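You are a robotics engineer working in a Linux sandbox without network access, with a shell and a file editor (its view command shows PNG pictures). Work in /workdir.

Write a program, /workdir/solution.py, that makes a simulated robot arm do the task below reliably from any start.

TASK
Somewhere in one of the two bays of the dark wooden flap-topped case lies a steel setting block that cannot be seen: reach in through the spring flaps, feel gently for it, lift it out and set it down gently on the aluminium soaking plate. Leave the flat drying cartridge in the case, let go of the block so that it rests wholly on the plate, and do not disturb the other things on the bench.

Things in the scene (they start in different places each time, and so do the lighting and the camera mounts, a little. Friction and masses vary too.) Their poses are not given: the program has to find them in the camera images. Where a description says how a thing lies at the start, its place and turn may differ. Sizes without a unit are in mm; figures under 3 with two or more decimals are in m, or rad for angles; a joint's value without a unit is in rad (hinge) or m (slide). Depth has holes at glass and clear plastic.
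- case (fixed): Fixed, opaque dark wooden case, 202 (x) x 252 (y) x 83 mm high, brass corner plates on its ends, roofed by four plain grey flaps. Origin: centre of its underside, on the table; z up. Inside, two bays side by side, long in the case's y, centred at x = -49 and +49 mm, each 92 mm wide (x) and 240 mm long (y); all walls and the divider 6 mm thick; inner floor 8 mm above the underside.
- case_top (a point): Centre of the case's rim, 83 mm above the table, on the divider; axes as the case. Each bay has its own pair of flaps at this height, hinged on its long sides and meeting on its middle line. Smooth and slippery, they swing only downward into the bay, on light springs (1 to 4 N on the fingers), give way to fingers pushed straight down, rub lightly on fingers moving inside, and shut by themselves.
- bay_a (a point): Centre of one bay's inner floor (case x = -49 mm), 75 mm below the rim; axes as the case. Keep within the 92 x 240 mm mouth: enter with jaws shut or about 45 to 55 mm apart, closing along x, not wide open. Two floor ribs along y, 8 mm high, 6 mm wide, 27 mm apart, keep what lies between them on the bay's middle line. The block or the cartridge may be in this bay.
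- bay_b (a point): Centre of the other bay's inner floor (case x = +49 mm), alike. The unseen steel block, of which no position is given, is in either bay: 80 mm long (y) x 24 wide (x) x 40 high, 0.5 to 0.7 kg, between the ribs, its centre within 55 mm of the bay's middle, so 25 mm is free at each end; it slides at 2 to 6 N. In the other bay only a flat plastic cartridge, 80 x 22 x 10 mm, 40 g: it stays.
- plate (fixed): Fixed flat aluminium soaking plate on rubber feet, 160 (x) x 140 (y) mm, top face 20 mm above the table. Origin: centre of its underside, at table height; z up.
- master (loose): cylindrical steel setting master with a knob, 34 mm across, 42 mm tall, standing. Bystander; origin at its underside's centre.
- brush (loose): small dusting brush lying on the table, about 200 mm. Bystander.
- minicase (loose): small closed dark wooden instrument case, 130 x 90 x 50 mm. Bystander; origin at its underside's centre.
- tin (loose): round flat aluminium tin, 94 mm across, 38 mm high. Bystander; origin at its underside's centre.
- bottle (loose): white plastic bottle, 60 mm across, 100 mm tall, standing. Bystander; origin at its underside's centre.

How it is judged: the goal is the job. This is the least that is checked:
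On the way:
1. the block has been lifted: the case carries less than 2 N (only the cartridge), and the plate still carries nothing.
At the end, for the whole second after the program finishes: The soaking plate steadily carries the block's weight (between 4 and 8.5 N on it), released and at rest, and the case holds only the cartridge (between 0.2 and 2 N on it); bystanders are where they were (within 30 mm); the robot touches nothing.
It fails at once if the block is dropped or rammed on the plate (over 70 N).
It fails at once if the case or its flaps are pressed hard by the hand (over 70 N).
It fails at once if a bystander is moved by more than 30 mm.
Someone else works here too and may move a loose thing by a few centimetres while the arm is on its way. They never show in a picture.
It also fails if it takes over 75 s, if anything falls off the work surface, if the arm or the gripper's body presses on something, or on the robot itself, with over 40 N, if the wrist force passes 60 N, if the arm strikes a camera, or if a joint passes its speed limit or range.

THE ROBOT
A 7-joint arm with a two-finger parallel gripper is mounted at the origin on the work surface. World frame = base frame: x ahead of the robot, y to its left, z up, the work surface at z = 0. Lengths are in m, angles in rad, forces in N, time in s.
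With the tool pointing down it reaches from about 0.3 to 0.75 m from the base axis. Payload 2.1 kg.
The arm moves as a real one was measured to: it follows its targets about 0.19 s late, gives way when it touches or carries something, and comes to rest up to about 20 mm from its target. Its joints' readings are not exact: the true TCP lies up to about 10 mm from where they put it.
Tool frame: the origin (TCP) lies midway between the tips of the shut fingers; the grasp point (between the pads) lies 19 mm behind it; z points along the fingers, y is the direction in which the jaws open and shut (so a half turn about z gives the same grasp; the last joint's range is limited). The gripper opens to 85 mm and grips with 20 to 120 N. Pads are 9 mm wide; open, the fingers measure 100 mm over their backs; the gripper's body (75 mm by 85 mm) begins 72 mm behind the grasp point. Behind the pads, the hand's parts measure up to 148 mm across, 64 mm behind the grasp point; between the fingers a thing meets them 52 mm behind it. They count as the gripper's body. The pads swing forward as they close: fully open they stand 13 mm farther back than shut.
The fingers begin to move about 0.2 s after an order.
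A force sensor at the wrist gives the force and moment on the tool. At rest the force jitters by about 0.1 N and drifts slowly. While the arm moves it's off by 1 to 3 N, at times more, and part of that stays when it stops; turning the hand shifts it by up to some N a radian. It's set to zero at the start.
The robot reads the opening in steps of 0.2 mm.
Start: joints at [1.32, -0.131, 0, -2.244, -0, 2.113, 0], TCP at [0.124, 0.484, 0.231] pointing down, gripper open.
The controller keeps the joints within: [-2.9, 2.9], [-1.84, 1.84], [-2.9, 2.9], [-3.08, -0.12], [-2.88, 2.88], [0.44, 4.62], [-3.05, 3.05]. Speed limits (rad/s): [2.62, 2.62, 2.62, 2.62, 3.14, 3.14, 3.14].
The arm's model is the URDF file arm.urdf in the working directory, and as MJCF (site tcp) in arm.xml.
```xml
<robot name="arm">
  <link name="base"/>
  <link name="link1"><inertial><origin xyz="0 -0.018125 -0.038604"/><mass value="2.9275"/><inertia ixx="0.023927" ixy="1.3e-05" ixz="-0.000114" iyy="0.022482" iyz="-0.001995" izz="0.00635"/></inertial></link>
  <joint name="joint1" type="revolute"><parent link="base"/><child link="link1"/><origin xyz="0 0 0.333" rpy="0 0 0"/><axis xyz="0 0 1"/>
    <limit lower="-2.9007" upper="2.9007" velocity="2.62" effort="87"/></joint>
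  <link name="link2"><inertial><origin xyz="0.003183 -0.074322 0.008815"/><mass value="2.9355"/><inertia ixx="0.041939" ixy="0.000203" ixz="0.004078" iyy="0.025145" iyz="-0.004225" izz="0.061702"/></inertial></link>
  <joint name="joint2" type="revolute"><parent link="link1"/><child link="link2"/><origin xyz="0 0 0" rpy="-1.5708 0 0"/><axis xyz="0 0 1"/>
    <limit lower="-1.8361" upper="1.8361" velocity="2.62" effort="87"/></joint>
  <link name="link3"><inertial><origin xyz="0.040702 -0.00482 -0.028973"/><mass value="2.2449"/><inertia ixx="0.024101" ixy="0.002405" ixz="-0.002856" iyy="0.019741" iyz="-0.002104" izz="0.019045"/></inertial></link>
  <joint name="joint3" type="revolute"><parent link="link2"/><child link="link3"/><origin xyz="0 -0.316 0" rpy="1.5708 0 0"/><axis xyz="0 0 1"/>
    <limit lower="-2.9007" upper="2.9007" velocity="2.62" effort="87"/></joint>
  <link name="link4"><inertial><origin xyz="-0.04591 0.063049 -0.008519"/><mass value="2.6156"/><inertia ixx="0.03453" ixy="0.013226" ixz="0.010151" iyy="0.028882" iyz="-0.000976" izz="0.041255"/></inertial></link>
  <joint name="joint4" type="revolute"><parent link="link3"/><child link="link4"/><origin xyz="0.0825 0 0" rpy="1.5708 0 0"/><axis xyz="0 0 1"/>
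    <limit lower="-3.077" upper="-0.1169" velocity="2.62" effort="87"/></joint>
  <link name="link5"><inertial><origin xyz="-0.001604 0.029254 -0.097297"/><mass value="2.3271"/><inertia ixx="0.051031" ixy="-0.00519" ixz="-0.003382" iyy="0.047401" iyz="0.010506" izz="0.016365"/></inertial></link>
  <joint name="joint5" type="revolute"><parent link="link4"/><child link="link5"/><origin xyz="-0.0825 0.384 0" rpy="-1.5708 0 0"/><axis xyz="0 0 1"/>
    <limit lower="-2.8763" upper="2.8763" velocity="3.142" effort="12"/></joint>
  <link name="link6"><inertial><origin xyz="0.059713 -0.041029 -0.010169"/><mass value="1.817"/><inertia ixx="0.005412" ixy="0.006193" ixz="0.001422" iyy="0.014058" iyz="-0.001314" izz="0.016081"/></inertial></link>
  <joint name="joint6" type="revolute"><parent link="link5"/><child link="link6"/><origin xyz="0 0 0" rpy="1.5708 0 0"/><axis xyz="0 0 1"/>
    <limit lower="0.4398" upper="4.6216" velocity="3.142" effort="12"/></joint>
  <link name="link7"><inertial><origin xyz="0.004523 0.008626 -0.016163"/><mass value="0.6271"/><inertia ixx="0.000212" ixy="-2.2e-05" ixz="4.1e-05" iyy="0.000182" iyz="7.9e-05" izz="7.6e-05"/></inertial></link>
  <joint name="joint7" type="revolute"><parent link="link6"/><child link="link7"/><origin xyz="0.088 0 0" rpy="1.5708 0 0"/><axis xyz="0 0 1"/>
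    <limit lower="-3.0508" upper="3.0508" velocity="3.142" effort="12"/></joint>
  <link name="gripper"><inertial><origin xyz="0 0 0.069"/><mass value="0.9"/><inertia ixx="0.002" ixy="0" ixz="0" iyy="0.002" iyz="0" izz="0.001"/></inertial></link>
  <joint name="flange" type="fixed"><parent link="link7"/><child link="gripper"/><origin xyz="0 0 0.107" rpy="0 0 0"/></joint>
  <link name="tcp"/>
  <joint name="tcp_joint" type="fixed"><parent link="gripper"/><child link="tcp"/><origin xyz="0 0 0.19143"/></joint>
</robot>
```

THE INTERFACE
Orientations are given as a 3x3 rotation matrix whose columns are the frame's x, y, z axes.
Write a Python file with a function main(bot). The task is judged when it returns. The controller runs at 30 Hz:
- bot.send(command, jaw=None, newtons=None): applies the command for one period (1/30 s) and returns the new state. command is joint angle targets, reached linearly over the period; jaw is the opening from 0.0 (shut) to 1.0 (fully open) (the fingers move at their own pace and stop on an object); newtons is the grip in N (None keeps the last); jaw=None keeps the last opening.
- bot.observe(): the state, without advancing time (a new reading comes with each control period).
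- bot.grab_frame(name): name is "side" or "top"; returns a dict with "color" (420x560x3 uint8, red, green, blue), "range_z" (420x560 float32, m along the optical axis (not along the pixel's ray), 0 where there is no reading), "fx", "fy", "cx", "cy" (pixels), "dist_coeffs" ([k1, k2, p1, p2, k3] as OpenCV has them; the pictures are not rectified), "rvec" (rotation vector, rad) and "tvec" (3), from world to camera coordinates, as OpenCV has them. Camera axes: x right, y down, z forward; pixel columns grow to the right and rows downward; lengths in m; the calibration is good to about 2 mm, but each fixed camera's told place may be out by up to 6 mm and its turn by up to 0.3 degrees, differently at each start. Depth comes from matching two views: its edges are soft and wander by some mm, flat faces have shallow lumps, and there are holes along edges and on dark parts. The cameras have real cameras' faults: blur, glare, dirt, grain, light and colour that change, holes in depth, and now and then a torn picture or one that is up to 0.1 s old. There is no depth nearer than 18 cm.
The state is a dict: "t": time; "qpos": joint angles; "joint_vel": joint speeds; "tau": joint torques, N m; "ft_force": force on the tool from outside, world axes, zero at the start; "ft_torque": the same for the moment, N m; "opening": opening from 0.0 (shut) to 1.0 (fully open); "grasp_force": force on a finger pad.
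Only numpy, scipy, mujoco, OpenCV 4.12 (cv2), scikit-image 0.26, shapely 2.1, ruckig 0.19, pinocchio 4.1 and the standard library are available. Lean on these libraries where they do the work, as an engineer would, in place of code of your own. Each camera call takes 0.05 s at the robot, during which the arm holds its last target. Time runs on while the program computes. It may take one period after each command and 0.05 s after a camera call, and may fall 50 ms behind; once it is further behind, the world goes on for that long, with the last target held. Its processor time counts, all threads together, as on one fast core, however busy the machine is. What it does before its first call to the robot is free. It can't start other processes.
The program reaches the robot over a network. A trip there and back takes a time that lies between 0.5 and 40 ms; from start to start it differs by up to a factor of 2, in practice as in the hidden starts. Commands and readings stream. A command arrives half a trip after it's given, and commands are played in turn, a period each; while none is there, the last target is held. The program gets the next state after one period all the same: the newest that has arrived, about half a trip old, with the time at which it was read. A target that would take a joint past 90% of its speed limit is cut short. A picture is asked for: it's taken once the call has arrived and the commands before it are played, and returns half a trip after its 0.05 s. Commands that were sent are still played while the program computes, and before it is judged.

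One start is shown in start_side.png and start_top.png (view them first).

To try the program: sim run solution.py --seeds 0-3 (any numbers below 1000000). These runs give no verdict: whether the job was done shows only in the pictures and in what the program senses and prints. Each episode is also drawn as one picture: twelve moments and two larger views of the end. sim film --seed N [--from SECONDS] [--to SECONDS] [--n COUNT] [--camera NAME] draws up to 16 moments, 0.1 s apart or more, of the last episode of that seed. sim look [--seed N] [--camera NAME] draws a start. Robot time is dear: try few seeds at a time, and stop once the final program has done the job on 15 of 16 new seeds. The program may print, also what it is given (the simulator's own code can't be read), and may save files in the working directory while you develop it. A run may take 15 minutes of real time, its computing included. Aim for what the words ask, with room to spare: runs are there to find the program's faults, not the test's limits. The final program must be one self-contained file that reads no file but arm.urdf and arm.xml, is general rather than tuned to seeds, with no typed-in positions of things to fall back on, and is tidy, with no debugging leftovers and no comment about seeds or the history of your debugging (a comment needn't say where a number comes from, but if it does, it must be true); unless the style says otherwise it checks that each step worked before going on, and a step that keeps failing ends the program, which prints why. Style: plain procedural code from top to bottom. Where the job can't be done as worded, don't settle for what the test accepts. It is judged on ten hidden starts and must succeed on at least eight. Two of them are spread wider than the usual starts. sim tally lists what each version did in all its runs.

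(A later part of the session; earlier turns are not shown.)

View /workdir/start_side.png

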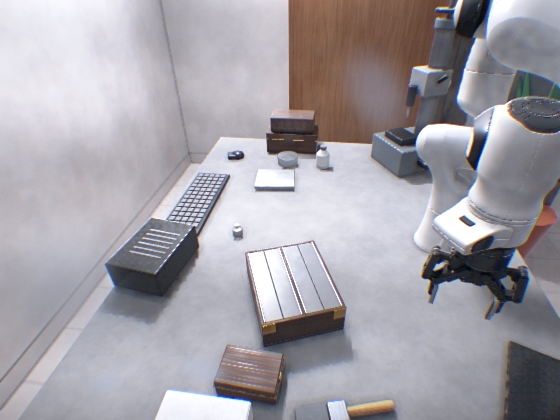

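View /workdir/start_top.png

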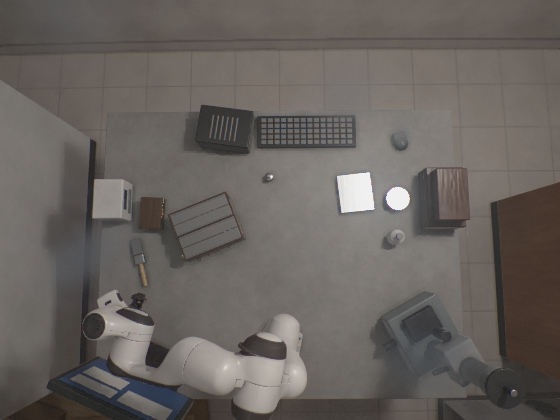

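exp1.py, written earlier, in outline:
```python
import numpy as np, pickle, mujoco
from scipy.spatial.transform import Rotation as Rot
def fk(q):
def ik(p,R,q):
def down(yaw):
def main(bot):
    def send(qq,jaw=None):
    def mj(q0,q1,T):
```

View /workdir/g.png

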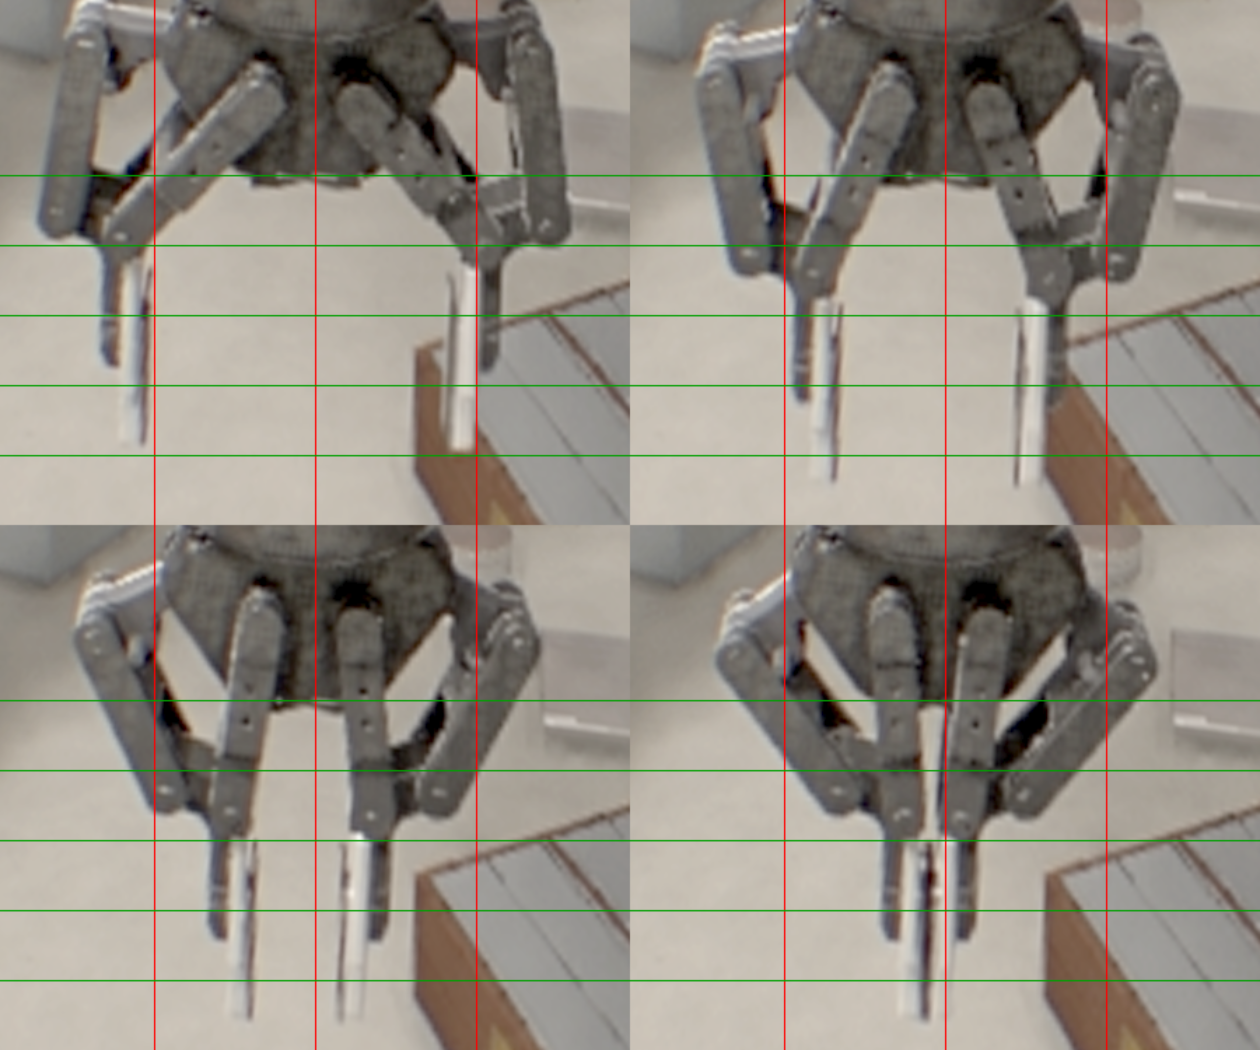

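```bash
cd /workdir; cat > fit.py <<'E'
import pickle,numpy as np
from exp1 import *
log,pics=pickle.load(open('data/exp1.pkl','rb'))
np.set_printoptions(precision=2,suppress=True,linewidth=200)
t=np.array([s['t'] for _,_,s in log]); qc=np.array([l[0] for l in log]); q=np.array([s['qpos'] for _,_,s in log]); v=np.array([s['joint_vel'] for _,_,s in log]); tau=np.array([s['tau'] for _,_,s in log])
G=[];Js=[]
for qq in q:
    D.qpos[:]=qq;D.qvel[:]=0;mujoco.mj_forward(M,D);G.append(D.qfrc_bias.copy())
    J=np.zeros((6,7)); mujoco.mj_jac(M,D,J[:3],J[3:],D.xpos[M.body('gripper').id],M.body('gripper').id);Js.append(J)
G=np.array(G); r=tau-G
for i in list(range(0,100,6))+list(range(330,460,5)): print('%.2f'%t[i],r[i],(qc[i]-q[i])*1e3,v[i])
for lag in (0,.5,1,1.5,2,2.5,3):
    A=[];b=[]
    for i in range(5,len(t)):
        k=int(lag);f=lag-k;e=(1-f)*qc[i-k]+f*qc[i-k-1]-q[i];J=Js[i]
        A.append(np.c_[np.diag(e),J[:3].T@J[:3]@e,J[3:].T@J[3:]@e,-np.diag(v[i]),-J[:3].T@J[:3]@v[i],-J[3:].T@J[3:]@v[i],np.eye(7)]);b.append(r[i])
    A=np.vstack(A);b=np.hstack(b);x=np.linalg.lstsq(A,b,rcond=None)[0];print(lag,np.std(A@x-b),x)
E
python3 fit.py
```

```text
0.03 [-0.   -0.49  0.02  0.44  0.    0.08  0.08] [-0.01 -1.49 -0.    2.25 -0.    0.47 -0.03] [ 0.  0. -0. -0.  0. -0.  0.]
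0.23 [-0.13 -0.54 -0.08  0.71 -0.03  0.08  0.06] [-4.18  5.05 -0.   17.23  0.   -7.97 -7.5 ] [ 0.  0. -0.  0. -0. -0.  0.]
0.42 [-0.95 -0.7  -0.64  2.77 -0.17 -0.09 -0.34] [-21.45  33.79   0.    81.54   0.   -45.29 -40.52] [-0.03  0.01  0.    0.06 -0.   -0.   -0.  ]
0.62 [-1.32 -0.38 -1.06  3.01 -0.19 -0.65 -0.36] [ -42.45   77.47   -0.    169.8    -0.   -104.97  -82.06] [-0.13  0.14 -0.    0.39 -0.   -0.22 -0.22]
0.82 [-1.16 -0.15 -1.04  2.42 -0.18 -0.72 -0.34] [ -56.27  114.43   -0.    238.05   -0.   -141.3  -110.11] [-0.23  0.29 -0.    0.74 -0.   -0.43 -0.39]
1.02 [-0.91 -0.18 -0.86  1.8  -0.18 -0.76 -0.36] [ -62.37  135.5     0.26  276.66   -0.   -160.46 -124.16] [-0.29  0.41 -0.    0.95 -0.   -0.55 -0.5 ]
1.23 [-0.43 -0.34 -0.5   1.4  -0.12 -0.83 -0.32] [ -59.61  137.69    0.87  280.72   -0.   -161.06 -121.73] [-0.3   0.45 -0.    1.02  0.   -0.58 -0.53]
1.43 [ 0.11 -0.49 -0.02  1.22 -0.03 -0.86 -0.31] [ -47.88  122.53    1.3   250.06   -0.01 -142.4  -103.2 ] [-0.27  0.42 -0.    0.93  0.   -0.53 -0.48]
1.62 [ 0.6  -0.55  0.39  1.23  0.06 -0.84 -0.27] [ -30.29   94.19    1.34  191.63   -0.01 -108.85  -73.58] [-0.2   0.33 -0.    0.72 -0.   -0.41 -0.35]
1.82 [ 0.75 -0.65  0.6   1.36  0.11 -0.81 -0.31] [-12.65  59.79   1.34 121.16  -0.01 -70.45 -41.82] [-0.1   0.21 -0.    0.44 -0.   -0.24 -0.19]
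2.02 [ 0.41 -0.77  0.42  1.61  0.09 -0.78 -0.32] [ -2.29  31.82   1.34  66.28  -0.   -42.76 -20.83] [-0.02  0.1  -0.    0.18 -0.   -0.08 -0.05]
2.23 [ 0.11 -0.94  0.24  1.97  0.06 -0.76 -0.34] [ -1.56  20.57   1.34  47.63  -0.01 -34.88 -16.68] [ 0.    0.03  0.    0.04  0.   -0.01 -0.01]
2.42 [ 0.11 -0.86  0.25  2.04  0.07 -0.76 -0.34] [ -1.56  18.09   1.34  44.09  -0.01 -33.47 -16.12] [-0.    0.   -0.    0.01 -0.   -0.   -0.  ]
2.62 [ 0.11 -0.76  0.27  1.97  0.04 -0.76 -0.34] [ -1.56  17.99   1.34  43.38  -0.01 -32.99 -16.03] [ 0.  0. -0.  0.  0. -0.  0.]
2.83 [ 0.11 -0.76  0.26  2.    0.06 -0.75 -0.35] [ -1.56  17.99   1.34  43.23  -0.01 -32.9  -16.02] [ 0. -0.  0.  0.  0. -0. -0.]
3.02 [ 0.11 -0.78  0.25  2.01  0.05 -0.76 -0.35] [ -1.56  17.99   1.34  43.23  -0.01 -32.88 -16.01] [-0.  0.  0. -0.  0.  0.  0.]
3.23 [ 0.13 -0.77  0.26  2.01  0.07 -0.75 -0.32] [ -1.56  17.99   1.34  43.23  -0.01 -32.88 -16.01] [-0. -0.  0. -0. -0.  0. -0.]
11.82 [-0.38 -2.59  0.35  0.32 -0.11  0.72 -0.33] [ -8.85 -26.15   6.84 -21.33  -0.01  18.33 -17.18] [-0.  0. -0. -0.  0. -0. -0.]
11.99 [-0.39 -2.59  0.32  0.32 -0.11  0.71 -0.33] [ -8.85 -26.15   6.84 -21.33  -0.01  18.33 -17.18] [ 0. -0. -0.  0.  0. -0. -0.]
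12.16 [-0.37 -2.59  0.33  0.31 -0.1   0.71 -0.34] [ -8.85 -23.94   6.84 -25.79  -0.01  25.01 -17.18] [-0.  0.  0.  0.  0. -0.  0.]
12.32 [-0.38 -1.73  0.35 -0.13 -0.11  0.66 -0.31] [ -8.85 -18.16   6.84 -33.51  -0.01  36.95 -17.18] [-0.    0.   -0.   -0.05  0.    0.07 -0.  ]
12.49 [-0.37 -1.37  0.32  0.26 -0.1   0.69 -0.31] [ -8.85 -12.06   6.84 -30.89  -0.01  38.74 -17.18] [-0.   0.  -0.  -0.1  0.   0.1  0. ]
12.66 [-0.37 -0.96  0.33  0.38 -0.1   0.71 -0.31] [ -8.85  -5.61   6.84 -24.98  -0.01  38.13 -17.18] [ 0.   -0.   -0.   -0.09  0.    0.1  -0.  ]
12.82 [-0.37 -0.46  0.34  0.35 -0.1   0.7  -0.32] [ -8.85   0.94   6.84 -19.82  -0.01  37.95 -17.18] [-0.    0.01  0.   -0.08 -0.    0.1  -0.  ]
12.99 [-0.38 -0.41  0.34  0.31 -0.11  0.72 -0.33] [ -8.85   4.89   6.84 -16.94  -0.01  37.92 -17.18] [-0.    0.03 -0.   -0.07 -0.    0.1  -0.  ]
13.16 [-0.37 -0.55  0.33  0.31 -0.14  0.73 -0.34] [ -8.85   5.82   6.84 -15.88  -0.01  37.6  -17.18] [ 0.    0.05  0.   -0.06 -0.    0.1  -0.  ]
13.32 [-0.36 -0.63  0.34  0.32 -0.13  0.71 -0.31] [ -8.85   5.81   6.84 -15.5   -0.01  37.36 -17.18] [-0.    0.05  0.   -0.05 -0.    0.1   0.  ]
13.49 [-0.36 -0.6   0.34  0.32 -0.11  0.71 -0.33] [ -8.85   6.05   6.84 -15.2   -0.01  37.36 -17.18] [ 0.    0.05  0.   -0.05 -0.    0.1  -0.  ]
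13.66 [-0.37 -0.58  0.32  0.26 -0.14  0.72 -0.33] [ -8.85   3.19   6.84 -11.56  -0.01  30.79 -17.18] [-0.    0.05  0.   -0.05  0.    0.1   0.  ]
13.82 [-0.38 -1.22  0.31  0.71 -0.14  0.73 -0.34] [ -8.85  -3.82   6.84  -5.4   -0.01  18.93 -17.18] [ 0.    0.03 -0.   -0.01 -0.    0.03  0.  ]
13.99 [-0.4  -0.9   0.34  0.44 -0.15  0.69 -0.33] [ -8.85  -5.65   6.84  -4.88  -0.01  17.08 -17.18] [ 0.    0.   -0.   -0.   -0.    0.01  0.  ]
14.16 [-0.35 -0.91  0.34  0.47 -0.13  0.69 -0.32] [ -8.85  -5.64   6.84  -4.88  -0.01  16.73 -17.18] [-0.  0.  0.  0. -0.  0. -0.]
14.32 [-0.34 -0.91  0.32  0.47 -0.15  0.72 -0.33] [ -8.85  -5.65   6.84  -4.88  -0.01  16.69 -17.18] [-0. -0. -0.  0. -0.  0. -0.]
14.49 [-0.39 -0.98  0.34  0.55 -0.16  0.69 -0.32] [ -8.85 -10.66   6.84   0.09  -0.01   6.7  -17.18] [-0. -0. -0.  0. -0.  0. -0.]
14.66 [-0.35 -2.61  0.34  1.89 -0.14  0.49 -0.32] [ -8.85 -18.75   6.84   8.6   -0.01  -9.96 -17.15] [-0.  0.  0.  0.  0.  0. -0.]
14.82 [-0.32 -3.07  0.37  2.01 -0.13 -0.06 -0.33] [ -8.85 -25.41   6.84  14.19  -0.01 -26.62 -17.07] [-0.   -0.02 -0.    0.03 -0.   -0.   -0.  ]
14.99 [-0.33 -2.72  0.35  1.7  -0.12 -0.71 -0.34] [ -8.85 -27.01   6.84  17.75  -0.01 -43.29 -17.05] [-0.   -0.05 -0.    0.03  0.   -0.   -0.  ]
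15.16 [-0.34 -2.61  0.4   1.76 -0.13 -0.72 -0.33] [ -8.85 -25.6    6.84  20.86  -0.01 -51.57 -17.05] [-0.   -0.05 -0.    0.05 -0.   -0.09  0.  ]
15.32 [-0.32 -2.5   0.36  1.71 -0.12 -0.72 -0.36] [ -8.85 -23.79   6.83  22.33  -0.01 -52.34 -17.05] [ 0.   -0.05 -0.    0.05  0.   -0.1   0.  ]
15.49 [-0.33 -2.53  0.37  1.71 -0.13 -0.73 -0.33] [ -8.85 -22.57   6.84  23.26  -0.01 -52.29 -17.05] [ 0.   -0.04  0.    0.06  0.   -0.1   0.  ]
15.66 [-0.33 -2.57  0.37  1.73 -0.14 -0.72 -0.32] [ -8.85 -21.85   6.84  24.03  -0.01 -52.29 -17.06] [-0.   -0.04 -0.    0.06  0.   -0.1   0.  ]
15.82 [-0.34 -2.57  0.37  1.75 -0.13 -0.73 -0.33] [ -8.85 -21.24   6.84  24.72  -0.01 -52.28 -17.06] [-0.   -0.04  0.    0.06 -0.   -0.1  -0.  ]
15.99 [-0.31 -2.53  0.36  1.72 -0.12 -0.73 -0.33] [ -8.85 -17.35   6.84  18.59  -0.01 -42.19 -17.06] [-0.   -0.04  0.    0.06  0.   -0.1   0.  ]
0 0.17497857890929214 [   27.42    35.59    37.91    19.16 -2488.04    29.68    19.59   213.8     -0.73     6.4      8.28    14.98     5.69   -13.34     5.55     3.63    36.17     0.38     0.14    -0.65     0.22     0.49
     0.       0.13     0.03]
0.5 0.14892680895268093 [   30.08    34.95    38.13    20.73 -1455.88    29.4     18.63   242.92     1.55     6.35     7.91    11.83     5.83   -12.4      5.03     3.19    37.9      0.83     0.12    -0.56     0.19     0.4
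     0.01     0.1      0.03]
1 0.11954366541178753 [  33.04   33.69   38.91   22.39 -250.17   28.7    17.08  278.02    4.46    6.27    7.45    8.61    5.94  -10.81    4.41    2.68   39.62    1.29    0.1    -0.44    0.16    0.29    0.02    0.07
    0.04]
1.5 0.09065686684227744 [ 35.45  32.21  39.94  23.83 873.99  27.79  15.24 313.29   7.47   6.     6.95   5.33   5.94  -8.9    3.75   2.18  40.17   1.65   0.07  -0.33   0.12   0.18   0.03   0.03   0.05]
2 0.05931112524719331 [  37.99   30.28   42.1    25.22 2060.87   26.56   12.94  352.42   10.9     5.68    6.42    2.08    5.88   -6.06    3.06    1.67   40.03    1.94    0.04   -0.2     0.08    0.06    0.04   -0.01
    0.06]
2.5 0.03517846376773746 [  39.73   28.59   44.52   26.22 2956.16   25.43   10.82  386.24   13.89    5.18    5.94   -1.25    5.68   -3.06    2.41    1.25   38.      2.04    0.02   -0.09    0.04   -0.04    0.04   -0.05
    0.07]
3 0.03565284169738693 [  41.3    26.9    48.37   26.95 3719.54   24.26    8.68  418.28   16.79    4.61    5.48   -4.46    5.4     0.79    1.79    0.9    34.68    1.99   -0.01    0.01   -0.01   -0.13    0.05   -0.08
    0.07]
```

```bash
cd /workdir; cat >> fit.py <<'E'
from scipy.signal import savgol_filter
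a=savgol_filter(v,7,2,deriv=1,delta=1/30,axis=0)
R=[]
for i in range(len(t)):
    D.qpos[:]=q[i];D.qvel[:]=v[i];mujoco.mj_forward(M,D); Mm=np.zeros((7,7)); mujoco.mj_fullM(M,Mm,D.qM) if hasattr(D,'qM') else mujoco.mj_fullM(M,D,Mm); R.append(tau[i]-D.qfrc_bias-Mm@a[i])
R=np.array(R)
for j in range(7):
    for lo,hi in((-5,-.3),(-.3,-.1),(-.1,-.02),(-.02,-.004),(.004,.02),(.02,.1),(.1,.3),(.3,5)):
        m=(v[:,j]>lo)&(v[:,j]<hi)
        if m.sum()>2: print(j+1,lo,hi,m.sum(),'%.2f +- %.2f'%(np.median(R[m,j]),R[m,j].std()))
E
python3 fit.py | tail -42
```

```text
2.83 [ 0.11 -0.76  0.26  2.    0.06 -0.75 -0.35] [ -1.56  17.99   1.34  43.23  -0.01 -32.9  -16.02] [ 0. -0.  0.  0.  0. -0. -0.]
3.02 [ 0.11 -0.78  0.25  2.01  0.05 -0.76 -0.35] [ -1.56  17.99   1.34  43.23  -0.01 -32.88 -16.01] [-0.  0.  0. -0.  0.  0.  0.]
3.23 [ 0.13 -0.77  0.26  2.01  0.07 -0.75 -0.32] [ -1.56  17.99   1.34  43.23  -0.01 -32.88 -16.01] [-0. -0.  0. -0. -0.  0. -0.]
11.82 [-0.38 -2.59  0.35  0.32 -0.11  0.72 -0.33] [ -8.85 -26.15   6.84 -21.33  -0.01  18.33 -17.18] [-0.  0. -0. -0.  0. -0. -0.]
11.99 [-0.39 -2.59  0.32  0.32 -0.11  0.71 -0.33] [ -8.85 -26.15   6.84 -21.33  -0.01  18.33 -17.18] [ 0. -0. -0.  0.  0. -0. -0.]
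12.16 [-0.37 -2.59  0.33  0.31 -0.1   0.71 -0.34] [ -8.85 -23.94   6.84 -25.79  -0.01  25.01 -17.18] [-0.  0.  0.  0.  0. -0.  0.]
12.32 [-0.38 -1.73  0.35 -0.13 -0.11  0.66 -0.31] [ -8.85 -18.16   6.84 -33.51  -0.01  36.95 -17.18] [-0.    0.   -0.   -0.05  0.    0.07 -0.  ]
12.49 [-0.37 -1.37  0.32  0.26 -0.1   0.69 -0.31] [ -8.85 -12.06   6.84 -30.89  -0.01  38.74 -17.18] [-0.   0.  -0.  -0.1  0.   0.1  0. ]
12.66 [-0.37 -0.96  0.33  0.38 -0.1   0.71 -0.31] [ -8.85  -5.61   6.84 -24.98  -0.01  38.13 -17.18] [ 0.   -0.   -0.   -0.09  0.    0.1  -0.  ]
12.82 [-0.37 -0.46  0.34  0.35 -0.1   0.7  -0.32] [ -8.85   0.94   6.84 -19.82  -0.01  37.95 -17.18] [-0.    0.01  0.   -0.08 -0.    0.1  -0.  ]
12.99 [-0.38 -0.41  0.34  0.31 -0.11  0.72 -0.33] [ -8.85   4.89   6.84 -16.94  -0.01  37.92 -17.18] [-0.    0.03 -0.   -0.07 -0.    0.1  -0.  ]
13.16 [-0.37 -0.55  0.33  0.31 -0.14  0.73 -0.34] [ -8.85   5.82   6.84 -15.88  -0.01  37.6  -17.18] [ 0.    0.05  0.   -0.06 -0.    0.1  -0.  ]
13.32 [-0.36 -0.63  0.34  0.32 -0.13  0.71 -0.31] [ -8.85   5.81   6.84 -15.5   -0.01  37.36 -17.18] [-0.    0.05  0.   -0.05 -0.    0.1   0.  ]
13.49 [-0.36 -0.6   0.34  0.32 -0.11  0.71 -0.33] [ -8.85   6.05   6.84 -15.2   -0.01  37.36 -17.18] [ 0.    0.05  0.   -0.05 -0.    0.1  -0.  ]
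13.66 [-0.37 -0.58  0.32  0.26 -0.14  0.72 -0.33] [ -8.85   3.19   6.84 -11.56  -0.01  30.79 -17.18] [-0.    0.05  0.   -0.05  0.    0.1   0.  ]
13.82 [-0.38 -1.22  0.31  0.71 -0.14  0.73 -0.34] [ -8.85  -3.82   6.84  -5.4   -0.01  18.93 -17.18] [ 0.    0.03 -0.   -0.01 -0.    0.03  0.  ]
13.99 [-0.4  -0.9   0.34  0.44 -0.15  0.69 -0.33] [ -8.85  -5.65   6.84  -4.88  -0.01  17.08 -17.18] [ 0.    0.   -0.   -0.   -0.    0.01  0.  ]
14.16 [-0.35 -0.91  0.34  0.47 -0.13  0.69 -0.32] [ -8.85  -5.64   6.84  -4.88  -0.01  16.73 -17.18] [-0.  0.  0.  0. -0.  0. -0.]
14.32 [-0.34 -0.91  0.32  0.47 -0.15  0.72 -0.33] [ -8.85  -5.65   6.84  -4.88  -0.01  16.69 -17.18] [-0. -0. -0.  0. -0.  0. -0.]
14.49 [-0.39 -0.98  0.34  0.55 -0.16  0.69 -0.32] [ -8.85 -10.66   6.84   0.09  -0.01   6.7  -17.18] [-0. -0. -0.  0. -0.  0. -0.]
14.66 [-0.35 -2.61  0.34  1.89 -0.14  0.49 -0.32] [ -8.85 -18.75   6.84   8.6   -0.01  -9.96 -17.15] [-0.  0.  0.  0.  0.  0. -0.]
14.82 [-0.32 -3.07  0.37  2.01 -0.13 -0.06 -0.33] [ -8.85 -25.41   6.84  14.19  -0.01 -26.62 -17.07] [-0.   -0.02 -0.    0.03 -0.   -0.   -0.  ]
14.99 [-0.33 -2.72  0.35  1.7  -0.12 -0.71 -0.34] [ -8.85 -27.01   6.84  17.75  -0.01 -43.29 -17.05] [-0.   -0.05 -0.    0.03  0.   -0.   -0.  ]
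15.16 [-0.34 -2.61  0.4   1.76 -0.13 -0.72 -0.33] [ -8.85 -25.6    6.84  20.86  -0.01 -51.57 -17.05] [-0.   -0.05 -0.    0.05 -0.   -0.09  0.  ]
15.32 [-0.32 -2.5   0.36  1.71 -0.12 -0.72 -0.36] [ -8.85 -23.79   6.83  22.33  -0.01 -52.34 -17.05] [ 0.   -0.05 -0.    0.05  0.   -0.1   0.  ]
15.49 [-0.33 -2.53  0.37  1.71 -0.13 -0.73 -0.33] [ -8.85 -22.57   6.84  23.26  -0.01 -52.29 -17.05] [ 0.   -0.04  0.    0.06  0.   -0.1   0.  ]
15.66 [-0.33 -2.57  0.37  1.73 -0.14 -0.72 -0.32] [ -8.85 -21.85   6.84  24.03  -0.01 -52.29 -17.06] [-0.   -0.04 -0.    0.06  0.   -0.1   0.  ]
15.82 [-0.34 -2.57  0.37  1.75 -0.13 -0.73 -0.33] [ -8.85 -21.24   6.84  24.72  -0.01 -52.28 -17.06] [-0.   -0.04  0.    0.06 -0.   -0.1  -0.  ]
15.99 [-0.31 -2.53  0.36  1.72 -0.12 -0.73 -0.33] [ -8.85 -17.35   6.84  18.59  -0.01 -42.19 -17.06] [-0.   -0.04  0.    0.06  0.   -0.1   0.  ]
0 0.17497857890929214 [   27.42    35.59    37.91    19.16 -2488.04    29.68    19.59   213.8     -0.73     6.4      8.28    14.98     5.69   -13.34     5.55     3.63    36.17     0.38     0.14    -0.65     0.22     0.49
     0.       0.13     0.03]
0.5 0.14892680895268093 [   30.08    34.95    38.13    20.73 -1455.88    29.4     18.63   242.92     1.55     6.35     7.91    11.83     5.83   -12.4      5.03     3.19    37.9      0.83     0.12    -0.56     0.19     0.4
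     0.01     0.1      0.03]
1 0.11954366541178753 [  33.04   33.69   38.91   22.39 -250.17   28.7    17.08  278.02    4.46    6.27    7.45    8.61    5.94  -10.81    4.41    2.68   39.62    1.29    0.1    -0.44    0.16    0.29    0.02    0.07
    0.04]
1.5 0.09065686684227744 [ 35.45  32.21  39.94  23.83 873.99  27.79  15.24 313.29   7.47   6.     6.95   5.33   5.94  -8.9    3.75   2.18  40.17   1.65   0.07  -0.33   0.12   0.18   0.03   0.03   0.05]
2 0.05931112524719331 [  37.99   30.28   42.1    25.22 2060.87   26.56   12.94  352.42   10.9     5.68    6.42    2.08    5.88   -6.06    3.06    1.67   40.03    1.94    0.04   -0.2     0.08    0.06    0.04   -0.01
    0.06]
2.5 0.03517846376773746 [  39.73   28.59   44.52   26.22 2956.16   25.43   10.82  386.24   13.89    5.18    5.94   -1.25    5.68   -3.06    2.41    1.25   38.      2.04    0.02   -0.09    0.04   -0.04    0.04   -0.05
    0.07]
3 0.03565284169738693 [  41.3    26.9    48.37   26.95 3719.54   24.26    8.68  418.28   16.79    4.61    5.48   -4.46    5.4     0.79    1.79    0.9    34.68    1.99   -0.01    0.01   -0.01   -0.13    0.05   -0.08
    0.07]
Traceback (most recent call last):
  File "/workdir/fit.py", line 22, in <module>
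    D.qpos[:]=q[i];D.qvel[:]=v[i];mujoco.mj_forward(M,D); Mm=np.zeros((7,7)); mujoco.mj_fullM(M,Mm,D.qM) if hasattr(D,'qM') else mujoco.mj_fullM(M,D,Mm); R.append(tau[i]-D.qfrc_bias-Mm@a[i])
                                                                              ~~~~~~~~~~~~~~~^^^^^^^^^^^
TypeError: mj_fullM(): incompatible function arguments. The following argument types are supported:
    1. (m: mujoco._structs.MjModel, d: mujoco._structs.MjData, dst: typing.Annotated[numpy.typing.NDArray[numpy.float64], "[m, n]", "flags.writeable", "flags.c_contiguous"]) -> None

Invoked with: <mujoco._structs.MjModel object at 0x7fef09ff9070>, array([[0., 0., 0., 0., 0., 0., 0.],
       [0., 0., 0., 0., 0., 0., 0.],
       [0., 0., 0., 0., 0., 0., 0.],
       [0., 0., 0., 0., 0., 0., 0.],
       [0., 0., 0., 0., 0., 0., 0.],
       [0., 0., 0., 0., 0., 0., 0.],
       [0., 0., 0., 0., 0., 0., 0.]]), array([ 1.42,  2.06, -0.01,  1.41, -0.01,  1.25,  1.25, -0.02, -0.97, -0.02,  0.11,  0.02,  0.02, -0.01,  0.02,  0.11,  0.  ,  0.19, -0.  , -0.13, -0.  ,  0.04,  0.  ,  0.  , -0.  , -0.  , -0.  ,
       -0.  ])
```

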